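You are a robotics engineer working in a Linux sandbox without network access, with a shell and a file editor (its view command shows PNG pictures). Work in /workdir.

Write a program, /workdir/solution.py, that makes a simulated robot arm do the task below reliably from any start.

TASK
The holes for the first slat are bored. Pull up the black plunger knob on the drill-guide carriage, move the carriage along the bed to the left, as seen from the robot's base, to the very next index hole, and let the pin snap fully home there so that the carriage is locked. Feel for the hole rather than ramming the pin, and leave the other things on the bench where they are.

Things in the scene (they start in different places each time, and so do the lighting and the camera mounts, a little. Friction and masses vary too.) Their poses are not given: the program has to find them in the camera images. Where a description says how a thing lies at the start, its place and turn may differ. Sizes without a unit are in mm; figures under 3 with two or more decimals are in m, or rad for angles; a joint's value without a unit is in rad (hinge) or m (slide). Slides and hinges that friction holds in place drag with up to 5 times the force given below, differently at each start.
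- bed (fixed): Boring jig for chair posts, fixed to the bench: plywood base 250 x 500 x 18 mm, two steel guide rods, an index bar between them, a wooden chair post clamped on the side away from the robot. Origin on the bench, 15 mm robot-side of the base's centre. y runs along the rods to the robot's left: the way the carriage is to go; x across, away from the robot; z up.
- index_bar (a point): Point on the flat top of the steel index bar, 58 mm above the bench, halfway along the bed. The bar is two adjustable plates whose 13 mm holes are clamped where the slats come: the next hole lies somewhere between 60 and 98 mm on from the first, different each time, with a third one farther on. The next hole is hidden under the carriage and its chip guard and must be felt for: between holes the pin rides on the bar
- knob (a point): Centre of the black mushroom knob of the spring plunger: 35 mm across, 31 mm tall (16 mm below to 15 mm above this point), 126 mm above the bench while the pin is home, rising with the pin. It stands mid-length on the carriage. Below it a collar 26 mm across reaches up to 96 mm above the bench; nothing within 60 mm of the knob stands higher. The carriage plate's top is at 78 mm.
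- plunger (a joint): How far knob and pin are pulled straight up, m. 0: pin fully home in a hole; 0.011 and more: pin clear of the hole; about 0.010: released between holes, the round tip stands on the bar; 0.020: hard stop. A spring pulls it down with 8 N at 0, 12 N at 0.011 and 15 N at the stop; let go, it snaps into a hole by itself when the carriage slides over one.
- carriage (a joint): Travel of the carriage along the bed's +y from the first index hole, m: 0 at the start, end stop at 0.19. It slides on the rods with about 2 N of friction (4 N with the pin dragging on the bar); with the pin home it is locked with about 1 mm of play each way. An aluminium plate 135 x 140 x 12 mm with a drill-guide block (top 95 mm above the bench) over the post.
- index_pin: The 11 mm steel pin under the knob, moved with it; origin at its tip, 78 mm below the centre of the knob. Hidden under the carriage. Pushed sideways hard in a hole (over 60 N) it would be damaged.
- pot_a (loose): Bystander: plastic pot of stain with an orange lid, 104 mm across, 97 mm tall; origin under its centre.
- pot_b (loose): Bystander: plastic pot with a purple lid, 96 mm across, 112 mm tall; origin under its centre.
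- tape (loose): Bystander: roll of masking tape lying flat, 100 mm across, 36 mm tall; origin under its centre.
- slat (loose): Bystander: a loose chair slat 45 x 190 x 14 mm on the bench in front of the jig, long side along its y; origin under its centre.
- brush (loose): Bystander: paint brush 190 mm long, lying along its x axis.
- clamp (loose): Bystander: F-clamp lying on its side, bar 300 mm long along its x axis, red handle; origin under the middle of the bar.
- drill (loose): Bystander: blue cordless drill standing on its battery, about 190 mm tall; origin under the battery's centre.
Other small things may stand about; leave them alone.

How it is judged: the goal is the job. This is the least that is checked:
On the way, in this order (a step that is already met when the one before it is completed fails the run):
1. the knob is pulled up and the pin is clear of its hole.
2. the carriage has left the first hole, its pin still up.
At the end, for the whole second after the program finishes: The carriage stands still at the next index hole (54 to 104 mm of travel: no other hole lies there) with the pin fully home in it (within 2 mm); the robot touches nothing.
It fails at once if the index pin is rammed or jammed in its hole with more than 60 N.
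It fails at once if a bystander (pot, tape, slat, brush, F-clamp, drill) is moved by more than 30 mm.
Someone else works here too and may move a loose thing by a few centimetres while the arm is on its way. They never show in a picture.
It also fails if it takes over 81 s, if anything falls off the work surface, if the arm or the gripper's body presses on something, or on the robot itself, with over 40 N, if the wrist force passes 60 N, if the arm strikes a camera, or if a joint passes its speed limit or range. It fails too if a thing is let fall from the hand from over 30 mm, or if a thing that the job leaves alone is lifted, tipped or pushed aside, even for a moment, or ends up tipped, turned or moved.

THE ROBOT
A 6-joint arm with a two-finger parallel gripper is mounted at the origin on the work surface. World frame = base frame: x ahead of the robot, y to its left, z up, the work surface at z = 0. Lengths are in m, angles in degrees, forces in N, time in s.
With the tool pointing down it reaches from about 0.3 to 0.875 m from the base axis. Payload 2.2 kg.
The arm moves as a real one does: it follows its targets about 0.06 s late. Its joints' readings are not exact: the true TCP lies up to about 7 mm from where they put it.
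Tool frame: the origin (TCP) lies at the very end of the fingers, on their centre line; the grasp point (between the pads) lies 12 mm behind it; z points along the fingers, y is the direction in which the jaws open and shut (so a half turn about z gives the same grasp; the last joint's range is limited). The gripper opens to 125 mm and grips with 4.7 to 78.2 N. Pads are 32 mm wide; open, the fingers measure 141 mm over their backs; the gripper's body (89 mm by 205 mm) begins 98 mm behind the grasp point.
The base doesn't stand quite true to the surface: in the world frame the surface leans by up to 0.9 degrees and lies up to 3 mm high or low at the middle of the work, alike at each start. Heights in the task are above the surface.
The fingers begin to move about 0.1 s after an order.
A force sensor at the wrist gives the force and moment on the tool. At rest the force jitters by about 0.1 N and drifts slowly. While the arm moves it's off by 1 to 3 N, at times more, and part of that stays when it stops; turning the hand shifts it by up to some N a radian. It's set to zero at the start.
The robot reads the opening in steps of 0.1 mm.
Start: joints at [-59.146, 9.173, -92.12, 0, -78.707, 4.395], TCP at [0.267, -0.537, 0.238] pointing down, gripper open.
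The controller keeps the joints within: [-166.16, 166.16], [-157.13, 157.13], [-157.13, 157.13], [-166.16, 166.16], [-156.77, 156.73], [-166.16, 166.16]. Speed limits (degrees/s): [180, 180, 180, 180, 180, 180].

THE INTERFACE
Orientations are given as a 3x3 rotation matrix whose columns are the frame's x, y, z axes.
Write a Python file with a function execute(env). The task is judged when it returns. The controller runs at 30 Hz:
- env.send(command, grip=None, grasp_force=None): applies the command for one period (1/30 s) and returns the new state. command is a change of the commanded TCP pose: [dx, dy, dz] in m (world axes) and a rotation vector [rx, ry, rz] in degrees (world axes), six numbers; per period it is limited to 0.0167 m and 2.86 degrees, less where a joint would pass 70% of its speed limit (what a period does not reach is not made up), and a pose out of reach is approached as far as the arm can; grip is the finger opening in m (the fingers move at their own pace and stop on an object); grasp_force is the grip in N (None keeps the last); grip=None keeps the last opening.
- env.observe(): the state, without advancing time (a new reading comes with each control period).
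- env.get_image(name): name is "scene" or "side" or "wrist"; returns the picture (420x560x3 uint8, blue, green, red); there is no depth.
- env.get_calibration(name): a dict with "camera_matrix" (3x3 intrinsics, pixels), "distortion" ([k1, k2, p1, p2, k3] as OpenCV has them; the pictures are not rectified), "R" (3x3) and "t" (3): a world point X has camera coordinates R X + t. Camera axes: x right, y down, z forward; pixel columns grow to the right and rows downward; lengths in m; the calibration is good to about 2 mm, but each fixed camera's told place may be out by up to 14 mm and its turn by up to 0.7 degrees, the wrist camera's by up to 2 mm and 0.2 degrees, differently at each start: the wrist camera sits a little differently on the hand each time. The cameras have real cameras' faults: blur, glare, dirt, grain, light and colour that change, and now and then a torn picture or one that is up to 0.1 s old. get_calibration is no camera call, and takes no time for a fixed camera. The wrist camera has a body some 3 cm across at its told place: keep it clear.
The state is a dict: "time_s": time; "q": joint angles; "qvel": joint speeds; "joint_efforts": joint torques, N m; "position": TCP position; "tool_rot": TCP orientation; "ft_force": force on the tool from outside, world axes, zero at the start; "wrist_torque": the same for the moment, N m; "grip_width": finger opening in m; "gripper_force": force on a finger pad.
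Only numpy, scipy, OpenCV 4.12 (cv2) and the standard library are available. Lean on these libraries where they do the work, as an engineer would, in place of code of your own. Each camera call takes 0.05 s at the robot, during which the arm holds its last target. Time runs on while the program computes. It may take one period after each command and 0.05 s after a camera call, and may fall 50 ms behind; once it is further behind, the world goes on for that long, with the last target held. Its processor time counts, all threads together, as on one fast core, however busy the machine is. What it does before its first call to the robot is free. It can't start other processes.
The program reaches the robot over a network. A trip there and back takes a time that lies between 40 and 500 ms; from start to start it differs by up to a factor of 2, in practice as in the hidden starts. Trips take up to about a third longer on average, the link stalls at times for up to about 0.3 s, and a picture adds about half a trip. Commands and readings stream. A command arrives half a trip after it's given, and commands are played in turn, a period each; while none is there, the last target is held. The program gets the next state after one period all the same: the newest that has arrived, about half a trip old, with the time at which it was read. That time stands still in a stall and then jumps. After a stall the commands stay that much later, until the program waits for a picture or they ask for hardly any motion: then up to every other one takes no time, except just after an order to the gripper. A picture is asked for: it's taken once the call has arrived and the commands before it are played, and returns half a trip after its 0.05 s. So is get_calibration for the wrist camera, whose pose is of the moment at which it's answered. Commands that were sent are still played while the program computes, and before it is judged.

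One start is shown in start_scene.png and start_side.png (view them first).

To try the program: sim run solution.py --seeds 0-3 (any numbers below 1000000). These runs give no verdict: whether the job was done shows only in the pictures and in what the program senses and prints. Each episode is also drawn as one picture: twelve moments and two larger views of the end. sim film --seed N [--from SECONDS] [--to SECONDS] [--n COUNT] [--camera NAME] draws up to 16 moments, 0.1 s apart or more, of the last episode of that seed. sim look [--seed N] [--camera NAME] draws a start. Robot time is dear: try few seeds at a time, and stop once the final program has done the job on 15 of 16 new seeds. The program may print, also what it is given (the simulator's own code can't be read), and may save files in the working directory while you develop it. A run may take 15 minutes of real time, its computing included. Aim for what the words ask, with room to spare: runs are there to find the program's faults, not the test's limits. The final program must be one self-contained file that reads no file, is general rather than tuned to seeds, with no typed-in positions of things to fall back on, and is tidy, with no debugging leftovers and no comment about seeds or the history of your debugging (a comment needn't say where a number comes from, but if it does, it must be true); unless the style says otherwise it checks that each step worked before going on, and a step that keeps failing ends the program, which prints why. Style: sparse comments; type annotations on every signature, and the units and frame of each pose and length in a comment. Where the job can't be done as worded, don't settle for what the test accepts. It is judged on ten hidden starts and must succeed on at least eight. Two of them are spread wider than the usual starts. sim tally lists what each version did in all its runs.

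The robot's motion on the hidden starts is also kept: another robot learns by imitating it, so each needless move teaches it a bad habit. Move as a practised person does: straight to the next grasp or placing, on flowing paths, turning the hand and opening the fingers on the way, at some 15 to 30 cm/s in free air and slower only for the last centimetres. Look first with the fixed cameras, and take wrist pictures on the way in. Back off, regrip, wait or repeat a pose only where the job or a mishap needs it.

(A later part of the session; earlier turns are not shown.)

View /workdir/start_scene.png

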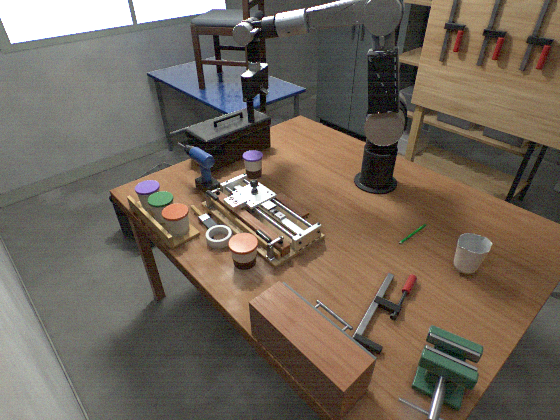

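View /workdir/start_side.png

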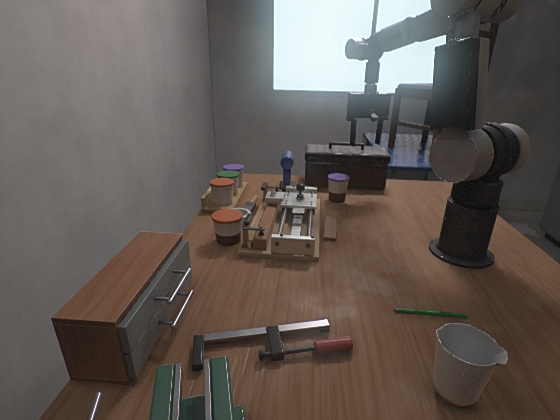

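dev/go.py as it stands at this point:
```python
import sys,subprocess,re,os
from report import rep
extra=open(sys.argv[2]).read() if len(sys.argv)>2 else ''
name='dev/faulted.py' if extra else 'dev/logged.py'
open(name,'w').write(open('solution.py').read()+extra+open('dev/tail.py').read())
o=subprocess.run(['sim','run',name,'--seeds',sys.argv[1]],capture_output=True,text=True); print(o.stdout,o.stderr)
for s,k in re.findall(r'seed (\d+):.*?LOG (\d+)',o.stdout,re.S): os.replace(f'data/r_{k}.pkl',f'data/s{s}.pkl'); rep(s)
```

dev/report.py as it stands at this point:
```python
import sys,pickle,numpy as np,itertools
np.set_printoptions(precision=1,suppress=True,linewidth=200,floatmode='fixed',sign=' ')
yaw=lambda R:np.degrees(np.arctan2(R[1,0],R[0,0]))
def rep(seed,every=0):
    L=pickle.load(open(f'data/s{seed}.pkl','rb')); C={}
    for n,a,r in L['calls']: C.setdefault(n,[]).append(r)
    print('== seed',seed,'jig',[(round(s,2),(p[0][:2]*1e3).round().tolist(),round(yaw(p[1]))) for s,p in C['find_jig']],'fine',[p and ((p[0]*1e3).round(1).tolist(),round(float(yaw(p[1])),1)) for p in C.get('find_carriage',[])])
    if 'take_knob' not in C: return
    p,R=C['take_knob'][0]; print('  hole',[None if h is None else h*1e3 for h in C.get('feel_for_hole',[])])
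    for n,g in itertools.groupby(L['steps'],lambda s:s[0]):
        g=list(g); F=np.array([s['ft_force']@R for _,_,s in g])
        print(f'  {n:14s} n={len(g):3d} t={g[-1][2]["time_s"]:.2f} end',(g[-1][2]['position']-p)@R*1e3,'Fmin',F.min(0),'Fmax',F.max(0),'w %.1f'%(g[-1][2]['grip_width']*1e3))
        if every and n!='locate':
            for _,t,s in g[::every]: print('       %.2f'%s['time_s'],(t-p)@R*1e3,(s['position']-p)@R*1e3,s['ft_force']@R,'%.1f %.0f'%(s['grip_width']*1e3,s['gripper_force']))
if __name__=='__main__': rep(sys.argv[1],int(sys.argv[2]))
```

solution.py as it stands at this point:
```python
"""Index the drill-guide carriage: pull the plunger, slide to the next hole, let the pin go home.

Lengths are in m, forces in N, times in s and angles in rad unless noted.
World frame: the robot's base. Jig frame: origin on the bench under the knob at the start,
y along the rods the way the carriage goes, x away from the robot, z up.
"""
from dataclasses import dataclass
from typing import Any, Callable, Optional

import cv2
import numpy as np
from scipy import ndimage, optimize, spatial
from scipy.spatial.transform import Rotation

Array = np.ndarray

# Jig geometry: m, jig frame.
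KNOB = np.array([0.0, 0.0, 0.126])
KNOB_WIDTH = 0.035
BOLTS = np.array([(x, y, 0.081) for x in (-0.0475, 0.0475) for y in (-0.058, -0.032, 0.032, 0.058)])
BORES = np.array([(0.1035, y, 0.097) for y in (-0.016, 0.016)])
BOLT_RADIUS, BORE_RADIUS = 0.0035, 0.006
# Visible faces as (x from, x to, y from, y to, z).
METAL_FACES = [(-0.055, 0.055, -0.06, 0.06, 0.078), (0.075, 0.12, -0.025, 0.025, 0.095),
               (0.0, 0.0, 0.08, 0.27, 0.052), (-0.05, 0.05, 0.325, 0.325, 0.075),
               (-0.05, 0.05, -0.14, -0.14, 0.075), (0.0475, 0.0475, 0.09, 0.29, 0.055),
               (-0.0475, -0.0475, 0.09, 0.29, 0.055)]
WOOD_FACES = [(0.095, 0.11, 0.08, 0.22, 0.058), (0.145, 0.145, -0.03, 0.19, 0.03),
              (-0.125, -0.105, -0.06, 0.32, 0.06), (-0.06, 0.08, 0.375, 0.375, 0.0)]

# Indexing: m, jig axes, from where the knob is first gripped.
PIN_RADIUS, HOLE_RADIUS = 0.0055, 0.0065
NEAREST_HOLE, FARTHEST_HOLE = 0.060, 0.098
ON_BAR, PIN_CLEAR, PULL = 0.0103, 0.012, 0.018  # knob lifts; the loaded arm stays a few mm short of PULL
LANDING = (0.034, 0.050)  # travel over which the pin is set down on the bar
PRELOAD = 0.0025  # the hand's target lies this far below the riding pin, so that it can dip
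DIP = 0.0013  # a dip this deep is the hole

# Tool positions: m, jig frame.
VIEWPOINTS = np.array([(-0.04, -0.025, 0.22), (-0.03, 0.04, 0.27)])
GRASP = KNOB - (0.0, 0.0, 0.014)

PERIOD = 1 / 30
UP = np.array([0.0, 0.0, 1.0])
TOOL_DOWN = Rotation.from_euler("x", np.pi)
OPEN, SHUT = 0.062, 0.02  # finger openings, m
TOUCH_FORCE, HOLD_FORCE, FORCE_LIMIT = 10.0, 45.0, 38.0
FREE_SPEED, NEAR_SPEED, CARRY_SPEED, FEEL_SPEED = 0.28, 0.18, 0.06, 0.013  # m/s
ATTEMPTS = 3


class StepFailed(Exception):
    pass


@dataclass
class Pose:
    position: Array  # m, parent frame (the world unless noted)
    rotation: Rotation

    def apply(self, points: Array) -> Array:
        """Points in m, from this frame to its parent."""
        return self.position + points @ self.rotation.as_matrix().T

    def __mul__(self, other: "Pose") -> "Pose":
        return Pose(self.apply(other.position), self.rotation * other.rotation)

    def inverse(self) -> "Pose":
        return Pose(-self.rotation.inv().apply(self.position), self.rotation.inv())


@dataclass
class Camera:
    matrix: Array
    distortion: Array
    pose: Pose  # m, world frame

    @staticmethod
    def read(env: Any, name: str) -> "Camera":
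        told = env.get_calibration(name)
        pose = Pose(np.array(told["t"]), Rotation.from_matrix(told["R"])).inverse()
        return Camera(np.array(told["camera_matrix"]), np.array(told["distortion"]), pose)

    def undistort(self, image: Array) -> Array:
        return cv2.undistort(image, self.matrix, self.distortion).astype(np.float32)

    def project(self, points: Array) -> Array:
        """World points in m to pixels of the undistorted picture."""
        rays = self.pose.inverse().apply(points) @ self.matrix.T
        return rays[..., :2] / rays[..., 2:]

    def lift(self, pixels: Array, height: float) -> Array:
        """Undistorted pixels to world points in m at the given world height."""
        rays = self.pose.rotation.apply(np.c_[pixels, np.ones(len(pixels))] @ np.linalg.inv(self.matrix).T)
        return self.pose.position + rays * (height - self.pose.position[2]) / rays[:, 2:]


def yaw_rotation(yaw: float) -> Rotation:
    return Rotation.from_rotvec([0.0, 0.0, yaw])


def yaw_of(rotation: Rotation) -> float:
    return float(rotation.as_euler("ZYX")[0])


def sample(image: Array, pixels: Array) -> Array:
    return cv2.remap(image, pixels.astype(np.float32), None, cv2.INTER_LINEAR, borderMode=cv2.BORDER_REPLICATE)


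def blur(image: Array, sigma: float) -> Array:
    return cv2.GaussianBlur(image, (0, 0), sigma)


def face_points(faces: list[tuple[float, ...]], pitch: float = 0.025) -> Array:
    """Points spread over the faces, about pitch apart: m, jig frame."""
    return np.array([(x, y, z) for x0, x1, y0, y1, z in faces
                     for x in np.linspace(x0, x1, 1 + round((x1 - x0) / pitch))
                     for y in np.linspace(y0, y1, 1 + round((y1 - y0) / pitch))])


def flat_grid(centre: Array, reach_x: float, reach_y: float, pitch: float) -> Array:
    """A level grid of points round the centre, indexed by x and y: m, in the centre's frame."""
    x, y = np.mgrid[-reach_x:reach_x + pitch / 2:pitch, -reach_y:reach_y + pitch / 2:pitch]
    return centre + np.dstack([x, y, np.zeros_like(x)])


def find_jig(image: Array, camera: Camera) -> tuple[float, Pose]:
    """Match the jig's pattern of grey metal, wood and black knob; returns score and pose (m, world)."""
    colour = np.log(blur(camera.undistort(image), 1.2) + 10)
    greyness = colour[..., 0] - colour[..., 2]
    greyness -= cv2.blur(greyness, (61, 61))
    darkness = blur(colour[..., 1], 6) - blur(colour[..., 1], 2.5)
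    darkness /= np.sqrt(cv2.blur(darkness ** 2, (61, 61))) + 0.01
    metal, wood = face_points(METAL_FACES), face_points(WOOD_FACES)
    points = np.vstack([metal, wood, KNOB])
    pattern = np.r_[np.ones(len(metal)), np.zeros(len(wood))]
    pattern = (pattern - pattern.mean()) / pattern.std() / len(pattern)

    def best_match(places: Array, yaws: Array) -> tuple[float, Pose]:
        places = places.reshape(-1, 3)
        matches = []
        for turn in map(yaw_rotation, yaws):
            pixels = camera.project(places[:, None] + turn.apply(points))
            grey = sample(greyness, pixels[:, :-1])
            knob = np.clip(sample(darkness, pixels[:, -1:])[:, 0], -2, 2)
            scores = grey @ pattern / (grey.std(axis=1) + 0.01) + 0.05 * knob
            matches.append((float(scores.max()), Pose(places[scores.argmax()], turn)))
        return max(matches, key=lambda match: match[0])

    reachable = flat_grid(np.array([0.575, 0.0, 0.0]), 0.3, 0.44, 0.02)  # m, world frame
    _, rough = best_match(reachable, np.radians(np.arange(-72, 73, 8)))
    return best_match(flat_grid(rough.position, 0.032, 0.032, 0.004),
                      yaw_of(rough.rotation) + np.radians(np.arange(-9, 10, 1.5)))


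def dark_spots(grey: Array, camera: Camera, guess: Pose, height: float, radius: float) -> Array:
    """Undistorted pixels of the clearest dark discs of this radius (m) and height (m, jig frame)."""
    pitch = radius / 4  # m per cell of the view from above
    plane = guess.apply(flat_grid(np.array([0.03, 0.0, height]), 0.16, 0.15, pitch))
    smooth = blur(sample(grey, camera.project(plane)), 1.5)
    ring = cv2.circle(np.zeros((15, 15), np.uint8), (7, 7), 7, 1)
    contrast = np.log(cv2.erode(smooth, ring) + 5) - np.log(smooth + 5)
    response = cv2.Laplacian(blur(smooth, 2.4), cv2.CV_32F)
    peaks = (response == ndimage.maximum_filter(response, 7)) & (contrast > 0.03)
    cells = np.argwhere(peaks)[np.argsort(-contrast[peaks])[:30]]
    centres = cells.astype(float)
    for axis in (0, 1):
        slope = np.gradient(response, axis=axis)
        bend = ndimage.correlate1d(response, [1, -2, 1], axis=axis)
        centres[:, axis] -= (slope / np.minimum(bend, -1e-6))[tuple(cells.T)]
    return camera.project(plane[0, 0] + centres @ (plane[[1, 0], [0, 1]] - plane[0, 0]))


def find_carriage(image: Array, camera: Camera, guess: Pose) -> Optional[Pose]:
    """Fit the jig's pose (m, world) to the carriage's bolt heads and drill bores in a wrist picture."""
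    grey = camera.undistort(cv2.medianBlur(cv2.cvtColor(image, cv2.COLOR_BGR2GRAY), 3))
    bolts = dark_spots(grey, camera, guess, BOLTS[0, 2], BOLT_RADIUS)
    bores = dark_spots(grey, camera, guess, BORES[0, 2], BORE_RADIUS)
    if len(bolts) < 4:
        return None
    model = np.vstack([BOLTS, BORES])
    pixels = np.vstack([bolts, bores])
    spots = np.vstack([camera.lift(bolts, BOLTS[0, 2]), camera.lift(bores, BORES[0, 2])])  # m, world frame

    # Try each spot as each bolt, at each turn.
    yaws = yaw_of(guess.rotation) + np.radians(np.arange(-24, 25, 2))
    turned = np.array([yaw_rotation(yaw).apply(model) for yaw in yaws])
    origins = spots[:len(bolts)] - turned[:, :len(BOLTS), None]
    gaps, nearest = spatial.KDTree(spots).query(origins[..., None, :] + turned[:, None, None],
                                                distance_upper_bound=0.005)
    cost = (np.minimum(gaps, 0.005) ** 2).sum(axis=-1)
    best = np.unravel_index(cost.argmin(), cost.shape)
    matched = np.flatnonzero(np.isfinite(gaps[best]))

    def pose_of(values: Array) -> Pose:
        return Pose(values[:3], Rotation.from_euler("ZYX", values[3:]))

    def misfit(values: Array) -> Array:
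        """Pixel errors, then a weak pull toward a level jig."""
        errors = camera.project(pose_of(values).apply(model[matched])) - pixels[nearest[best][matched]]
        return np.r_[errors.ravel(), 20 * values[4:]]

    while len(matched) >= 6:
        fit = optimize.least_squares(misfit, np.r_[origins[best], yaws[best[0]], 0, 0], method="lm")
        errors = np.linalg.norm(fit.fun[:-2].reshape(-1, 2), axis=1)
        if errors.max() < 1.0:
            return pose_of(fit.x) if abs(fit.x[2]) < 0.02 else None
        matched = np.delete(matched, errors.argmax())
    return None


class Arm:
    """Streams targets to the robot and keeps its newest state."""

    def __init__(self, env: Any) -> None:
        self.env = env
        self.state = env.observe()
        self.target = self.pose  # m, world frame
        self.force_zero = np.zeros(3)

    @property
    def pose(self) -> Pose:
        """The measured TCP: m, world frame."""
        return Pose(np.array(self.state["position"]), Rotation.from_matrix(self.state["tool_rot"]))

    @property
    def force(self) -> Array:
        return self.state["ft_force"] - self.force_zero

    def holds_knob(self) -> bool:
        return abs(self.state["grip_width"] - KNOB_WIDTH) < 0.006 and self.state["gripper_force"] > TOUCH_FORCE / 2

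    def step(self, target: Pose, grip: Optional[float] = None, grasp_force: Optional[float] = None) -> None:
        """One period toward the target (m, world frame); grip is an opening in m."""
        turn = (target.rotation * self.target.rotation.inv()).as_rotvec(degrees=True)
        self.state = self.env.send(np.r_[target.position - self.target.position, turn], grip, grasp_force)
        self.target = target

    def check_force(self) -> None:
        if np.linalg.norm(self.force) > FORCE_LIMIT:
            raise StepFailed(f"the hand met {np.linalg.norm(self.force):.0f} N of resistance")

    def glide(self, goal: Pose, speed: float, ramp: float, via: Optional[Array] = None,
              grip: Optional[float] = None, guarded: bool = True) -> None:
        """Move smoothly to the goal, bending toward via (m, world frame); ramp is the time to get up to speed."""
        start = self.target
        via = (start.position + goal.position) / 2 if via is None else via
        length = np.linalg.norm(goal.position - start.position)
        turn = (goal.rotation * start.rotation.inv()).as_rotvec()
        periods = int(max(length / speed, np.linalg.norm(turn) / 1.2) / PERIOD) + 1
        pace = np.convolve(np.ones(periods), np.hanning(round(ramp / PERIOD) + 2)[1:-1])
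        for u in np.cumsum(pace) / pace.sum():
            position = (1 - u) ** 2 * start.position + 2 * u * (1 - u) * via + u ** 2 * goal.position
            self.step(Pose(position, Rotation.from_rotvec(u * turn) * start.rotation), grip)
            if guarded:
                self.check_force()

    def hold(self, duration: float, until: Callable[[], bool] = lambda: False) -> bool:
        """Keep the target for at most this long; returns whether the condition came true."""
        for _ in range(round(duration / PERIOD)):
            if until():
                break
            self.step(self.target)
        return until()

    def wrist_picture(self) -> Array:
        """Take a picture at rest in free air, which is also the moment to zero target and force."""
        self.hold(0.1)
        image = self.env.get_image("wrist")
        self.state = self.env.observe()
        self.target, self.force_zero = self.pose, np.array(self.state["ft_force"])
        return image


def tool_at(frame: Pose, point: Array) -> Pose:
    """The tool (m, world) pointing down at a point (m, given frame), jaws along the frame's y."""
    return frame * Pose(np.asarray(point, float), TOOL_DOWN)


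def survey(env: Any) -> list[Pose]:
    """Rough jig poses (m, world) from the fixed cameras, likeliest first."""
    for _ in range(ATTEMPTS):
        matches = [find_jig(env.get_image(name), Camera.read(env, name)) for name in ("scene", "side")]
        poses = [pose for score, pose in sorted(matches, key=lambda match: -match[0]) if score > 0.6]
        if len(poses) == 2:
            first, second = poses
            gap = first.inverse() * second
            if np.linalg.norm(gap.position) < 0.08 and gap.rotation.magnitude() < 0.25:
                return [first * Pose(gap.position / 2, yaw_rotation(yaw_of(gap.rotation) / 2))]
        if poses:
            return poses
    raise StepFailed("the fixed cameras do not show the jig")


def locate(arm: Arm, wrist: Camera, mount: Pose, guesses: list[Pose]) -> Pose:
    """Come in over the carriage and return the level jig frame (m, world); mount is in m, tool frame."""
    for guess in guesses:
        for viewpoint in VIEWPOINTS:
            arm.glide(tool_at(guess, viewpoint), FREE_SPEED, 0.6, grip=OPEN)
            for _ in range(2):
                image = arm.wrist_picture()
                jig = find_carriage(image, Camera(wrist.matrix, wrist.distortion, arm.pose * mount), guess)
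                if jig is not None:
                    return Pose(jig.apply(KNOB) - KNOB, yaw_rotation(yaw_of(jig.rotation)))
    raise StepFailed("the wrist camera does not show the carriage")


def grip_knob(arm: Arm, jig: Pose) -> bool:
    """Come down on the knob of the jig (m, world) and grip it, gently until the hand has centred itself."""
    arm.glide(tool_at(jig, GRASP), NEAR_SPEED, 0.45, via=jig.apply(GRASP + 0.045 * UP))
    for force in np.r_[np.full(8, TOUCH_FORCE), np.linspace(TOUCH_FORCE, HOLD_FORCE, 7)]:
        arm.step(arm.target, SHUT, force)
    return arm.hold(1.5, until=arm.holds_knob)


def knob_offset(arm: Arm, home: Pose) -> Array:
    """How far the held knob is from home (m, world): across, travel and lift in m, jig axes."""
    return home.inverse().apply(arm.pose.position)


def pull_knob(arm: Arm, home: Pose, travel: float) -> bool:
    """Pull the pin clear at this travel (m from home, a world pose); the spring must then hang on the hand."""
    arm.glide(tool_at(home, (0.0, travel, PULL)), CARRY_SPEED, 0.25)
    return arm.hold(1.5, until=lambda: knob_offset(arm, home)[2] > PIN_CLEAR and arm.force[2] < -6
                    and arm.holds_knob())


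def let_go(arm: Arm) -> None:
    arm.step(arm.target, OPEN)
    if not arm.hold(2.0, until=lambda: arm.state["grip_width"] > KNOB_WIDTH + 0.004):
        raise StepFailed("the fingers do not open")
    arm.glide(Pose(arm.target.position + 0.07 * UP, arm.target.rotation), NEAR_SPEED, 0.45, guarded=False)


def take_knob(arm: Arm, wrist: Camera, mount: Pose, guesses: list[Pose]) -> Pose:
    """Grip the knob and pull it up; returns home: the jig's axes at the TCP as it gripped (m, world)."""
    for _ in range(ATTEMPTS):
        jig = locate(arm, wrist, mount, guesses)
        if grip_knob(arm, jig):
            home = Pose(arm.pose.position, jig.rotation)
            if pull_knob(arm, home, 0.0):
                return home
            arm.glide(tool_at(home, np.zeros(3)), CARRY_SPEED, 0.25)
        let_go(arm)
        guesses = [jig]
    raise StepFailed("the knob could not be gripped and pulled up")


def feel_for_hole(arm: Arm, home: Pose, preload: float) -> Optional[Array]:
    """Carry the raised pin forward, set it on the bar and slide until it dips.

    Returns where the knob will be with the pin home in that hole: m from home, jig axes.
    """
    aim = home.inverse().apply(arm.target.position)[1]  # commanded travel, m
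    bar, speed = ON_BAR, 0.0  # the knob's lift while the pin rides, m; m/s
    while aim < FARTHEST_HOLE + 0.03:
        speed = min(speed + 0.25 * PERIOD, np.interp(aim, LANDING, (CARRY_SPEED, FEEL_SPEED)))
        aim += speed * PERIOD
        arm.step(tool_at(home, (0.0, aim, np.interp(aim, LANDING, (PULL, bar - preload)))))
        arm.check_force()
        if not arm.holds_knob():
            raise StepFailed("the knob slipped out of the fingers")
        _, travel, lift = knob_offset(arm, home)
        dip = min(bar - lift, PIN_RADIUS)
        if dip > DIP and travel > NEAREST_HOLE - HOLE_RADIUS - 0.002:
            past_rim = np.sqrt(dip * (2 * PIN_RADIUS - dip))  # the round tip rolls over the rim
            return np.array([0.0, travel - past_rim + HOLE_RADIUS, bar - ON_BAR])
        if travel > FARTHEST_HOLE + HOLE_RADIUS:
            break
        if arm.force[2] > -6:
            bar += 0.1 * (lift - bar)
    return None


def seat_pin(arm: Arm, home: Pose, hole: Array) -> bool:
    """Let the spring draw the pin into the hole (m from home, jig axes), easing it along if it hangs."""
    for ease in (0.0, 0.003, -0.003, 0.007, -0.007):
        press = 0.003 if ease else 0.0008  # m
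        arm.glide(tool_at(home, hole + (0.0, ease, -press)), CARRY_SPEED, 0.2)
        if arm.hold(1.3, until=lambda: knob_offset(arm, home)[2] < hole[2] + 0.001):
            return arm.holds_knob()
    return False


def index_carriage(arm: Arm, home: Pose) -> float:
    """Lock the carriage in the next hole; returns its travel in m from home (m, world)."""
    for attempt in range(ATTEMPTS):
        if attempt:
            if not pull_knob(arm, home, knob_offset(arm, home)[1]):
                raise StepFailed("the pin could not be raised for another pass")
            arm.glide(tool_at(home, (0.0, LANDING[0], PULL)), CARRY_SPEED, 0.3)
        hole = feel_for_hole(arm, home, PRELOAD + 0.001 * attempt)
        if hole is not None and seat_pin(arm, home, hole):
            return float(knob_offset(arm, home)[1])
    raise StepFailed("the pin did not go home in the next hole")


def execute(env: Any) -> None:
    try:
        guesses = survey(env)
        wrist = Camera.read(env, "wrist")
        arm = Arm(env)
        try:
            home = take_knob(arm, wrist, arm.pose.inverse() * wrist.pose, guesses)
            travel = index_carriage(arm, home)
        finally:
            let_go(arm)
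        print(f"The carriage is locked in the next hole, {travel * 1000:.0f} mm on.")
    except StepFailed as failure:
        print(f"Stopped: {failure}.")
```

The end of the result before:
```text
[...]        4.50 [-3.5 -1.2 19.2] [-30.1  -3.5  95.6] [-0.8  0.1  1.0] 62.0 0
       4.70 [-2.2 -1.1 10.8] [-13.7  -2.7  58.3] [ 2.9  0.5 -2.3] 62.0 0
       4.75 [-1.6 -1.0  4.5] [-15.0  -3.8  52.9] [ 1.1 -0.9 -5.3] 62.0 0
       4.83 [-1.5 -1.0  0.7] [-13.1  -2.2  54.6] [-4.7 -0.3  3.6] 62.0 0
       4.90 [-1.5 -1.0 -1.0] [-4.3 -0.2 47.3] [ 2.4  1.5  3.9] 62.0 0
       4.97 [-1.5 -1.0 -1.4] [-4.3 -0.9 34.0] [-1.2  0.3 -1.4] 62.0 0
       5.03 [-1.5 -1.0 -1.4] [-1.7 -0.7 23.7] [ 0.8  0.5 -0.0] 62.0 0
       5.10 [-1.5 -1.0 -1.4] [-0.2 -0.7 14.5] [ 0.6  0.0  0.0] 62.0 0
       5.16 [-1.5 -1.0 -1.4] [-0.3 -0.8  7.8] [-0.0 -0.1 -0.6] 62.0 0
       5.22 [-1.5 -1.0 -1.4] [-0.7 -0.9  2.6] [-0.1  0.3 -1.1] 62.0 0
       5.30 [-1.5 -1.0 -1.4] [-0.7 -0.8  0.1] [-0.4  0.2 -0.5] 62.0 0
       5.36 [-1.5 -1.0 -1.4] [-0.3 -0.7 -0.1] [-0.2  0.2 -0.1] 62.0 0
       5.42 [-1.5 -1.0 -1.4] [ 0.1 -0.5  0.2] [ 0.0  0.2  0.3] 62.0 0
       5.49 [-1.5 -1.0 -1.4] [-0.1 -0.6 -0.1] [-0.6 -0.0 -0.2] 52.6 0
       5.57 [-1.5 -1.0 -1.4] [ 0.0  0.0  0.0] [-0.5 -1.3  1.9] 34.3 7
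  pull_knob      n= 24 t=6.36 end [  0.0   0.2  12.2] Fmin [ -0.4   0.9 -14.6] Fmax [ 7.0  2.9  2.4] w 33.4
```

```bash
cd /workdir; python3 - <<'E'
s=open('solution.py').read()
def rp(a,b):
    global s
    assert s.count(a)==1,a
    s=s.replace(a,b)
rp("""PRELOAD = 0.0025  # the hand's target lies this far below the riding pin, so that it can dip
DIP = 0.0013 ""","""PRELOAD = 0.003  # the hand first aims this far below the riding pin, so that it can dip
DIP = 0.001 """)
rp("TOUCH_FORCE, HOLD_FORCE, FORCE_LIMIT = 10.0, 45.0, 38.0\n","""TOUCH_FORCE, HOLD_FORCE = 10.0, 45.0  # of the grip
RIDE_FORCE, FORCE_LIMIT = 5.0, 42.0  # at the wrist
RIDE_GAIN = 0.00012  # m/s per N
""")
rp("(-0.04, -0.025, 0.22)","(-0.03, -0.025, 0.22)")
rp("home: Pose, preload: float) ->","home: Pose) ->")
rp("""    bar, speed = ON_BAR, 0.0  # the knob's lift while the pin rides, m; m/s
""","""    bar = ON_BAR  # the knob's lift while the pin rides, m
    preload, speed = PRELOAD, 0.0
""")
rp("""        if arm.force[2] > -6:
            bar += 0.1 * (lift - bar)
""","""        if arm.force[2] > -8:  # the bar carries some of the spring's load
            bar += 0.1 * (lift - bar)
        if travel > np.mean(LANDING):
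            preload = np.clip(preload + RIDE_GAIN * (RIDE_FORCE - arm.force[2]) * PERIOD, 0.001, 0.007)
""")
rp("home, PRELOAD + 0.001 * attempt)","home)")
open('solution.py','w').write(s)
E
python3 dev/go.py 22,19,33,35 | grep -v 'locate \|wrist_pic\|drawn'; for s in 22 19 33 35; do python3 dev/report.py $s 6 | sed -n '/feel_for/,/let_go/p'; done
```

```bash
cd /workdir; cat > dev/aug.py <<'E'
import sys,pickle,glob; sys.path.insert(0,'.')
from solution import *
P=lambda p:Pose(p[0],Rotation.from_matrix(p[1])); rng=np.random.default_rng(0)
yy,xx=np.mgrid[:420,:560]
def blob(r): return np.exp(-((xx-rng.uniform(180,380))**2+(yy-rng.uniform(60,260))**2)/(2*r*r))[...,None]
def tear(i):
    i=i.copy(); r=rng.integers(30,260); i[r:]=np.roll(i[r:],rng.integers(-14,15),1); return i
def dirt(i):
    for _ in range(3): b=blob(18)*.9; i=i*(1-b)+50*b
    return i
def glare(i): b=blob(120)*.85; return i*(1-b)+255*b+rng.normal(0,3,i.shape)
A={'none':lambda i:i,'noise':lambda i:i+rng.normal(0,16,i.shape),'dark':lambda i:i*.4+rng.normal(0,7,i.shape),'blur':lambda i:blur(i,2.5)+rng.normal(0,3,i.shape),'bright':lambda i:i*2,'glare':glare,'tear':tear,'dirt':dirt}
Ls=[pickle.load(open(f,'rb')) for f in glob.glob('data/s[0-9]*.pkl')]
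for n,f in A.items():
    e=[];miss=0;ce=[]
    for L in Ls:
        _,a,r=[c for c in L['calls'] if c[0]=='find_carriage'][-1]; cam=Camera(a[1][0],a[1][1],P(a[1][2])); p=P(r)
        for k in range(5):
            g=p*Pose(np.r_[rng.uniform(-.04,.04,2),0.003],yaw_rotation(rng.uniform(-.15,.15)))
            q=find_carriage(np.clip(f(a[0].astype(float)),0,255).astype(np.uint8),cam,Pose(g.position,yaw_rotation(yaw_of(g.rotation))))
            if q is None: miss+=1
            else: e.append(np.r_[np.abs(q.apply(KNOB)-p.apply(KNOB))*1e3,abs(np.degrees(yaw_of(q.rotation)-yaw_of(p.rotation)))])
        for _,a,r in L['calls'][:2]:
            sc,q=find_jig(np.clip(f(a[0].astype(float)),0,255).astype(np.uint8),Camera(a[1][0],a[1][1],P(a[1][2]))); ce.append((sc,np.linalg.norm(q.position-p.position)))
    ce=np.array(ce); ok=ce[:,1]<.07
    print(n,'wrist miss',miss,'/',len(Ls)*5,'max err',np.max(e,0).round(1),'| coarse min good score %.2f'%ce[ok,0].min(),'wrong',ce[~ok].round(2).tolist())
E
python3 dev/aug.py
```

```text
seed 22: ran (15.11 s, 0.33 s of it while the program computed)
  peaks (forces smoothed over 0.04 s; joint_speed as a share of its limit): {'wrist_N': 19.66, 'joint_speed': 0.16}
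  printed:
    The carriage is locked in the next hole, 75 mm on.
    LOG 104508074
seed 19: ran (17.55 s, 0.34 s of it while the program computed)
  peaks (forces smoothed over 0.04 s; joint_speed as a share of its limit): {'wrist_N': 22.4, 'joint_speed': 0.24}
  printed:
    The carriage is locked in the next hole, 76 mm on.
    LOG 100750664
seed 33: ran (15.27 s, 0.38 s of it while the program computed)
  peaks (forces smoothed over 0.04 s; joint_speed as a share of its limit): {'wrist_N': 19.16, 'joint_speed': 0.19}
  printed:
    The carriage is locked in the next hole, 83 mm on.
    LOG 85409008
seed 35: ran (18.37 s, 0.34 s of it while the program computed)
  peaks (forces smoothed over 0.04 s; joint_speed as a share of its limit): {'wrist_N': 16.92, 'joint_speed': 0.2}
  printed:
    The carriage is locked in the next hole, 96 mm on.
    LOG 110918388
4 run
 
== seed 22 jig [(1.03, [611.0, -92.0], 34), (0.96, [619.0, -96.0], 34)] fine [([623.6, -97.9, -4.4], 33.5)]
  hole [array([  0.0,  73.9,   0.2])]
  grip_knob      n= 56 t=6.22 end [ 0.0  0.0  0.0] Fmin [-2.8 -2.1 -2.4] Fmax [ 2.0  4.1  3.3] w 34.1
  pull_knob      n= 28 t=7.16 end [ 0.2 -0.1 13.7] Fmin [ -0.8  -3.4 -14.8] Fmax [ 5.0  2.9  3.0] w 33.4
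  feel_for_hole  n=106 t=10.69 end [  0.8  70.6   9.4] Fmin [ -0.6 -11.8 -16.4] Fmax [ 4.5 -2.7 -1.0] w 33.4
  seat_pin       n= 18 t=11.29 end [  0.7  75.2   0.8] Fmin [  2.1 -10.0 -12.0] Fmax [ 4.4  0.6 -5.9] w 33.4
  let_go         n= 38 t=12.56 end [  0.6  72.1  50.1] Fmin [-0.9 -1.3 -5.9] Fmax [ 4.5  4.7  6.1] w 62.0
== seed 19 jig [(1.03, [411.0, 48.0], -4), (0.84, [439.0, 68.0], -4)] fine [([419.4, 58.7, -3.5], -4.1)]
  hole [array([ 0.0, 74.3, -0.4])]
  grip_knob      n= 56 t=7.41 end [ 0.0  0.0  0.0] Fmin [-1.1 -6.8 -1.1] Fmax [ 0.5  0.9  2.3] w 34.1
  pull_knob      n= 30 t=8.42 end [  0.1   0.3  13.6] Fmin [ -0.3  -4.9 -14.5] Fmax [ 7.6 -2.7  1.6] w 33.4
  feel_for_hole  n=103 t=11.83 end [  0.7  71.2   8.8] Fmin [ -1.3 -12.2 -15.3] Fmax [ 9.5 -2.5 19.5] w 33.4
  seat_pin       n= 23 t=12.62 end [ 0.6 75.5 -0.5] Fmin [  3.9  -9.5 -12.3] Fmax [ 9.4 -0.6 11.0] w 33.4
  let_go         n= 44 t=14.08 end [-2.0 73.3 13.7] Fmin [-1.5 -2.9 -6.2] Fmax [ 2.4  0.4  6.6] w 62.0
== seed 33 jig [(0.99, [535.0, -56.0], -26), (0.9, [543.0, -24.0], -26)] fine [([550.0, -62.1, -5.1], -22.2)]
  hole [array([ 0.0, 82.1, -0.7])]
  grip_knob      n= 51 t=6.03 end [ 0.0  0.0  0.0] Fmin [-1.3 -0.9 -1.7] Fmax [ 0.9  2.5  1.7] w 34.1
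  pull_knob      n= 23 t=6.79 end [  0.1   0.1  13.1] Fmin [ -0.2  -1.8 -14.8] Fmax [ 7.1  0.2  2.2] w 33.4
  feel_for_hole  n=124 t=10.93 end [  0.8  80.2   7.2] Fmin [ -1.4 -13.7 -15.4] Fmax [  7.7   0.1  13.9] w 33.4
  seat_pin       n= 17 t=11.49 end [  0.8  83.1   0.1] Fmin [  3.8  -8.4 -11.7] Fmax [ 7.8  1.1 -7.0] w 33.4
  let_go         n= 38 t=12.76 end [  1.0  82.2  51.6] Fmin [-1.2 -0.9 -2.4] Fmax [  2.5   3.1  10.8] w 62.0
== seed 35 jig [(0.96, [471.0, -48.0], 8), (0.93, [479.0, 8.0], 10)] fine [([477.9, -25.7, -5.9], 10.6)]
  hole [array([ 0.0, 94.5, -0.3])]
  grip_knob      n= 54 t=6.82 end [ 0.0  0.0  0.0] Fmin [-0.6 -0.8 -1.1] Fmax [ 0.8  0.9  2.9] w 34.3
  pull_knob      n= 28 t=7.73 end [  0.1   0.0  13.3] Fmin [ -0.7  -1.3 -14.9] Fmax [ 7.0  8.8  0.9] w 33.3
  feel_for_hole  n=150 t=12.71 end [  1.2  91.4   8.9] Fmin [ -2.1  -8.1 -15.9] Fmax [ 6.3 -1.3  8.8] w 33.3
  seat_pin       n= 23 t=13.52 end [ 1.1 95.6 -0.2] Fmin [  2.1  -8.7 -12.5] Fmax [ 6.2 -0.1 -2.2] w 33.3
  let_go         n= 42 t=14.91 end [-1.2 93.7  3.4] Fmin [-0.7 -1.2 -3.2] Fmax [ 3.7  4.0  2.3] w 62.0
  feel_for_hole  n=106 t=10.69 end [  0.8  70.6   9.4] Fmin [ -0.6 -11.8 -16.4] Fmax [ 4.5 -2.7 -1.0] w 33.4
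       7.18 [  0.0   0.3  18.0] [ 0.2 -0.1 14.6] [  4.3  -2.7 -14.8] 33.4 45
       7.38 [-0.0  7.8 18.0] [ 0.2 -0.1 15.9] [  4.5  -3.1 -15.3] 33.4 45
       7.59 [  0.0  19.8  18.0] [ 0.2 -0.1 16.6] [  3.3  -6.4 -16.1] 33.4 45
       7.79 [-0.0 31.8 18.0] [  0.3   7.1  18.1] [  3.9  -9.6 -15.6] 33.4 45
       7.99 [  0.0  42.1  12.6] [  0.4  19.3  18.2] [  4.1  -9.8 -15.8] 33.4 45
       8.18 [  0.0  47.8   8.8] [  0.6  30.6  18.1] [  2.9  -9.1 -14.3] 33.4 45
       8.39 [  0.0  50.9   7.3] [  0.6  40.0  12.2] [  2.9  -9.2 -12.9] 33.4 45
       8.59 [  0.0  53.5   7.2] [  0.6  43.3  10.6] [  1.2 -10.5  -6.3] 33.4 45
       8.79 [  0.0  56.1   7.1] [  0.6  45.3  10.6] [  1.0 -10.4  -6.1] 33.4 45
       8.99 [  0.0  58.7   6.9] [  0.7  47.9  10.6] [  1.1 -10.8  -6.0] 33.4 45
       9.19 [  0.0  61.3   6.6] [  0.7  50.4  10.6] [  1.0 -10.4  -5.2] 33.4 45
       9.37 [-0.0 63.9  6.4] [  0.7  52.6  10.6] [  0.6 -10.9  -4.7] 33.4 45
       9.59 [-0.0 66.5  6.2] [  0.7  55.2  10.6] [  0.3 -11.0  -3.8] 33.4 45
       9.79 [  0.0  69.1   5.9] [  0.8  57.6  10.6] [  0.1 -11.1  -3.2] 33.4 45
       9.99 [  0.0  71.7   5.7] [  0.8  60.1  10.6] [  0.1 -11.5  -2.5] 33.4 45
       10.19 [-0.0 74.3  5.6] [  0.8  62.5  10.6] [ -0.0 -11.2  -1.8] 33.4 45
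       10.38 [  0.0  76.9   5.4] [  0.8  64.9  10.6] [ -0.3 -11.6  -1.5] 33.4 45
       10.59 [  0.0  79.5   5.2] [  0.9  67.6  10.5] [ -0.4 -10.9  -1.1] 33.4 45
  seat_pin       n= 18 t=11.29 end [  0.7  75.2   0.8] Fmin [  2.1 -10.0 -12.0] Fmax [ 4.4  0.6 -5.9] w 33.4
       10.72 [-0.0 80.7  5.0] [  0.8  71.8   8.5] [  2.8  -7.8 -10.2] 33.4 45
       10.93 [  0.0  74.9   0.3] [  0.8  74.3   7.3] [  2.8  -9.4 -11.8] 33.4 45
       11.12 [ 0.0 73.9 -0.6] [  0.9  75.6   7.1] [ 2.2 -7.8 -9.2] 33.4 45
  let_go         n= 38 t=12.56 end [  0.6  72.1  50.1] Fmin [-0.9 -1.3 -5.9] Fmax [ 4.5  4.7  6.1] w 62.0
  feel_for_hole  n=103 t=11.83 end [  0.7  71.2   8.8] Fmin [ -1.3 -12.2 -15.3] Fmax [ 9.5 -2.5 19.5] w 33.4
       8.44 [  0.0   0.3  18.0] [  0.1   0.3  14.1] [  6.9  -4.6 -14.7] 33.4 45
       8.66 [  0.0   7.8  18.0] [  0.1   0.3  14.4] [  7.3  -4.6 -14.8] 33.4 45
       8.82 [-0.0 19.8 18.0] [  0.1   0.3  14.4] [  7.3  -4.7 -14.8] 33.4 45
       9.05 [-0.0 31.8 18.0] [  0.1   1.0  14.5] [  7.2  -7.1 -15.3] 33.4 45
       9.24 [-0.0 42.1 12.6] [  0.2  10.3  14.8] [  7.3  -5.2 -15.0] 33.4 45
       9.45 [  0.0  47.8   8.8] [  0.3  22.4  14.9] [  9.5  -5.5 -15.0] 33.4 45
       9.63 [-0.0 50.9  7.3] [  0.4  33.5  14.7] [  8.0  -5.4 -13.4] 33.4 45
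       9.85 [-0.0 53.5  7.3] [  0.4  42.3  10.2] [ 4.8 -8.2  2.6] 33.4 45
       10.05 [-0.0 56.1  7.3] [  0.5  45.5  10.1] [ -0.0 -11.4  16.7] 33.4 45
       10.23 [  0.0  58.7   7.5] [  0.5  47.8  10.0] [ -1.2 -11.2  18.7] 33.4 45
       10.42 [  0.0  61.3   7.8] [  0.5  50.0   9.9] [ -0.4 -11.9  17.8] 33.4 45
       10.64 [  0.0  63.9   8.0] [  0.5  52.8   9.9] [ -0.4 -11.5  17.2] 33.4 45
       10.85 [  0.0  66.5   8.3] [  0.5  55.6   9.9] [  0.1 -11.1  15.5] 33.4 45
       11.03 [-0.0 69.1  8.5] [  0.6  58.0   9.9] [  0.4 -11.2  14.4] 33.4 45
       11.22 [-0.0 71.7  8.7] [  0.6  60.5   9.9] [  0.8 -10.9  13.5] 33.4 45
       11.44 [-0.0 74.3  8.9] [  0.6  63.5   9.9] [  1.4 -10.6  11.7] 33.4 45
       11.66 [-0.0 76.9  8.9] [  0.6  66.4   9.9] [  1.8 -10.1  10.5] 33.4 45
       11.83 [-0.0 79.5  8.9] [  0.7  71.2   8.8] [ 4.7 -2.5 -6.2] 33.4 45
  seat_pin       n= 23 t=12.62 end [ 0.6 75.5 -0.5] Fmin [  3.9  -9.5 -12.3] Fmax [ 9.4 -0.6 11.0] w 33.4
       11.88 [  0.0  79.4   8.8] [  0.6  72.7   7.0] [  7.4  -1.5 -12.1] 33.4 45
       12.05 [  0.0  75.7   1.4] [  0.6  73.7   6.4] [  9.2  -5.2 -12.3] 33.4 45
       12.27 [-0.0 74.3 -1.2] [  0.6  75.9   6.4] [  9.2  -7.2 -11.5] 33.4 45
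       12.49 [-0.0 74.3 -1.2] [  0.6  76.1   5.6] [ 5.6 -9.0 -4.8] 33.4 45
  let_go         n= 44 t=14.08 end [-2.0 73.3 13.7] Fmin [-1.5 -2.9 -6.2] Fmax [ 2.4  0.4  6.6] w 62.0
  feel_for_hole  n=124 t=10.93 end [  0.8  80.2   7.2] Fmin [ -1.4 -13.7 -15.4] Fmax [  7.7   0.1  13.9] w 33.4
       6.83 [-0.0  0.3 18.0] [  0.1   0.1  13.9] [  5.9  -0.2 -14.6] 33.4 45
       7.01 [-0.0  7.8 18.0] [  0.1   0.1  14.2] [  6.3  -0.1 -15.1] 33.4 45
       7.22 [  0.0  19.8  18.0] [  0.1   0.1  14.6] [  6.7  -5.6 -15.3] 33.4 45
       7.42 [-0.0 31.8 18.0] [  0.1   7.5  14.7] [  6.2  -8.3 -14.9] 33.4 45
       7.62 [-0.0 42.1 12.6] [  0.2  19.4  14.6] [  6.9  -8.4 -14.7] 33.4 45
       7.83 [-0.0 47.8  8.8] [  0.4  31.3  13.8] [  7.0  -7.5 -12.8] 33.4 45
       8.03 [-0.0 50.9  7.3] [  0.4  38.4  10.2] [  3.9 -10.8   1.4] 33.4 45
       8.22 [  0.0  53.5   7.2] [  0.5  41.7  10.0] [  0.2 -13.0  12.2] 33.4 45
       8.43 [-0.0 56.1  7.3] [  0.5  44.1  10.0] [ -0.4 -13.4  13.5] 33.4 45
       8.62 [  0.0  58.7   7.4] [  0.5  46.6  10.0] [ -0.7 -13.7  13.8] 33.4 45
       8.81 [-0.0 61.3  7.6] [  0.6  49.5   9.9] [ -0.9 -12.4  12.4] 33.4 45
       9.03 [  0.0  63.9   7.7] [  0.6  52.1   9.9] [ -1.1 -13.3  12.3] 33.4 45
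       9.22 [  0.0  66.5   7.9] [  0.6  54.7   9.9] [ -1.4 -13.3  12.1] 33.4 45
       9.43 [-0.0 69.1  8.0] [  0.6  57.3   9.9] [ -0.7 -13.3  11.4] 33.4 45
       9.62 [  0.0  71.7   8.1] [  0.7  59.9   9.8] [ -0.6 -12.9  10.8] 33.4 45
       9.82 [  0.0  74.3   8.2] [  0.7  62.5   9.8] [ -0.7 -12.9  10.1] 33.4 45
       10.03 [-0.0 76.9  8.3] [  0.7  65.2   9.8] [ -0.5 -12.7   9.6] 33.4 45
       10.20 [  0.0  79.5   8.4] [  0.7  67.4   9.8] [ -0.2 -12.5   8.9] 33.4 45
       10.42 [-0.0 82.1  8.5] [  0.8  70.3   9.8] [  0.0 -12.4   8.4] 33.4 45
       10.62 [-0.0 84.7  8.6] [  0.8  73.0   9.8] [  0.4 -12.6   8.2] 33.4 45
       10.82 [  0.0  87.3   8.6] [  0.8  76.0   9.7] [  0.3 -10.4   7.8] 33.4 45
  seat_pin       n= 17 t=11.49 end [  0.8  83.1   0.1] Fmin [  3.8  -8.4 -11.7] Fmax [ 7.8  1.1 -7.0] w 33.4
       10.96 [  0.0  88.5   8.4] [  0.8  80.5   6.4] [  6.9  -4.1 -10.9] 33.4 45
       11.16 [  0.0  83.7   1.1] [  0.8  81.8   5.8] [  7.5  -7.8 -11.5] 33.4 45
       11.36 [ 0.0 82.1 -1.5] [  0.8  83.2   5.1] [ 5.2 -6.6 -9.4] 33.4 45
  let_go         n= 38 t=12.76 end [  1.0  82.2  51.6] Fmin [-1.2 -0.9 -2.4] Fmax [  2.5   3.1  10.8] w 62.0
  feel_for_hole  n=150 t=12.71 end [  1.2  91.4   8.9] Fmin [ -2.1  -8.1 -15.9] Fmax [ 6.3 -1.3  8.8] w 33.3
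       7.78 [-0.0  0.3 18.0] [  0.2   0.0  14.5] [  5.9  -1.3 -14.8] 33.3 45
       7.97 [-0.0  7.8 18.0] [  0.2   0.1  15.1] [  6.2  -1.4 -14.8] 33.3 45
       8.17 [  0.0  19.8  18.0] [  0.2   0.1  15.1] [  6.2  -1.3 -14.9] 33.3 45
       8.38 [-0.0 31.8 18.0] [  0.2   3.0  15.7] [  4.0  -4.9 -15.4] 33.3 45
       8.57 [  0.0  42.1  12.6] [  0.3  14.0  15.9] [  4.4  -4.0 -15.6] 33.3 45
       8.78 [-0.0 47.8  8.8] [  0.5  27.1  16.0] [  4.5  -4.0 -14.7] 33.3 45
       8.95 [  0.0  50.9   7.3] [  0.6  35.8  15.1] [  4.2  -3.6 -13.2] 33.3 45
       9.18 [  0.0  53.5   7.2] [  0.6  44.3  10.4] [ 2.8 -5.0 -8.3] 33.3 45
       9.38 [  0.0  56.1   7.0] [  0.7  46.4  10.3] [-1.1 -7.1  4.7] 33.3 45
       9.57 [-0.0 58.7  7.1] [  0.7  48.6  10.2] [-1.8 -6.9  7.0] 33.3 45
       9.78 [-0.0 61.3  7.1] [  0.7  50.9  10.2] [-1.9 -7.9  8.8] 33.3 45
       9.98 [-0.0 63.9  7.1] [  0.8  53.5  10.2] [-1.9 -7.6  8.6] 33.3 45
       10.18 [  0.0  66.5   7.2] [  0.8  55.9  10.2] [-1.8 -7.9  8.5] 33.3 45
       10.38 [-0.0 69.1  7.3] [  0.8  58.6  10.1] [-1.7 -7.9  8.4] 33.3 45
       10.58 [-0.0 71.7  7.4] [  0.9  61.2  10.1] [-1.9 -7.8  7.8] 33.3 45
       10.78 [  0.0  74.3   7.4] [  0.9  63.8  10.1] [-1.6 -7.8  7.5] 33.3 45
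       10.96 [  0.0  76.9   7.5] [  0.9  66.2  10.1] [-1.5 -7.5  7.3] 33.3 45
       11.18 [-0.0 79.5  7.5] [  0.9  69.1  10.1] [-1.2 -7.8  6.9] 33.3 45
       11.38 [-0.0 82.1  7.6] [  1.0  71.8  10.1] [-1.3 -7.5  6.8] 33.3 45
       11.58 [  0.0  84.7   7.6] [  1.0  74.4  10.1] [-1.4 -7.6  6.4] 33.3 45
       11.78 [-0.0 87.3  7.7] [  1.0  77.0  10.1] [-1.3 -7.7  6.0] 33.3 45
       11.97 [-0.0 89.9  7.7] [  1.1  79.5  10.1] [-0.9 -7.7  5.7] 33.3 45
       12.17 [  0.0  92.5   7.7] [  1.1  82.0  10.1] [-1.0 -7.3  5.8] 33.3 45
       12.38 [  0.0  95.1   7.7] [  1.1  84.9  10.1] [-0.8 -7.4  5.6] 33.3 45
       12.57 [-0.0 97.7  7.7] [  1.2  87.3  10.1] [-0.7 -7.5  5.6] 33.3 45
  seat_pin       n= 23 t=13.52 end [ 1.1 95.6 -0.2] Fmin [  2.1  -8.7 -12.5] Fmax [ 6.2 -0.1 -2.2] w 33.3
       12.78 [  0.0  99.8   7.5] [  1.2  93.0   7.2] [  6.2  -3.1 -12.5] 33.3 45
       12.97 [  0.0  95.9   1.2] [  1.2  95.3   7.3] [  5.9  -4.1 -12.2] 33.3 45
       13.18 [ 0.0 94.5 -1.1] [  1.2  96.7   7.5] [  5.3  -8.0 -10.9] 33.3 45
       13.38 [ 0.0 94.5 -1.1] [  1.2  96.2   6.0] [ 2.6 -6.4 -4.5] 33.3 45
  let_go         n= 42 t=14.91 end [-1.2 93.7  3.4] Fmin [-0.7 -1.2 -3.2] Fmax [ 3.7  4.0  2.3] w 62.0
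```

```text
none wrist miss 0 / 50 max err [0.1 0.1 0.1 0. ] | coarse min good score 0.75 wrong []
noise wrist miss 0 / 50 max err [0.5 0.5 0.5 0.1] | coarse min good score 0.72 wrong []
dark wrist miss 0 / 50 max err [0.5 0.5 0.5 0.1] | coarse min good score 0.71 wrong []
blur wrist miss 0 / 50 max err [0.4 0.3 0.5 0.1] | coarse min good score 0.71 wrong []
bright wrist miss 0 / 50 max err [0.4 0.6 0.7 0.1] | coarse min good score 0.57 wrong [[0.59, 0.29], [0.62, 0.4], [0.57, 0.33], [0.64, 0.11], [0.62, 0.24], [0.62, 0.49], [0.45, 0.14], [0.67, 0.09], [0.46, 0.32], [0.64, 0.07]]
glare wrist miss 0 / 50 max err [0.5 0.7 0.8 0.1] | coarse min good score 0.55 wrong []
tear wrist miss 3 / 50 max err [ 5.6 11.9  2.6  1.7] | coarse min good score 0.75 wrong []
dirt wrist miss 0 / 50 max err [0.4 0.6 2.  0.1] | coarse min good score 0.74 wrong []
```

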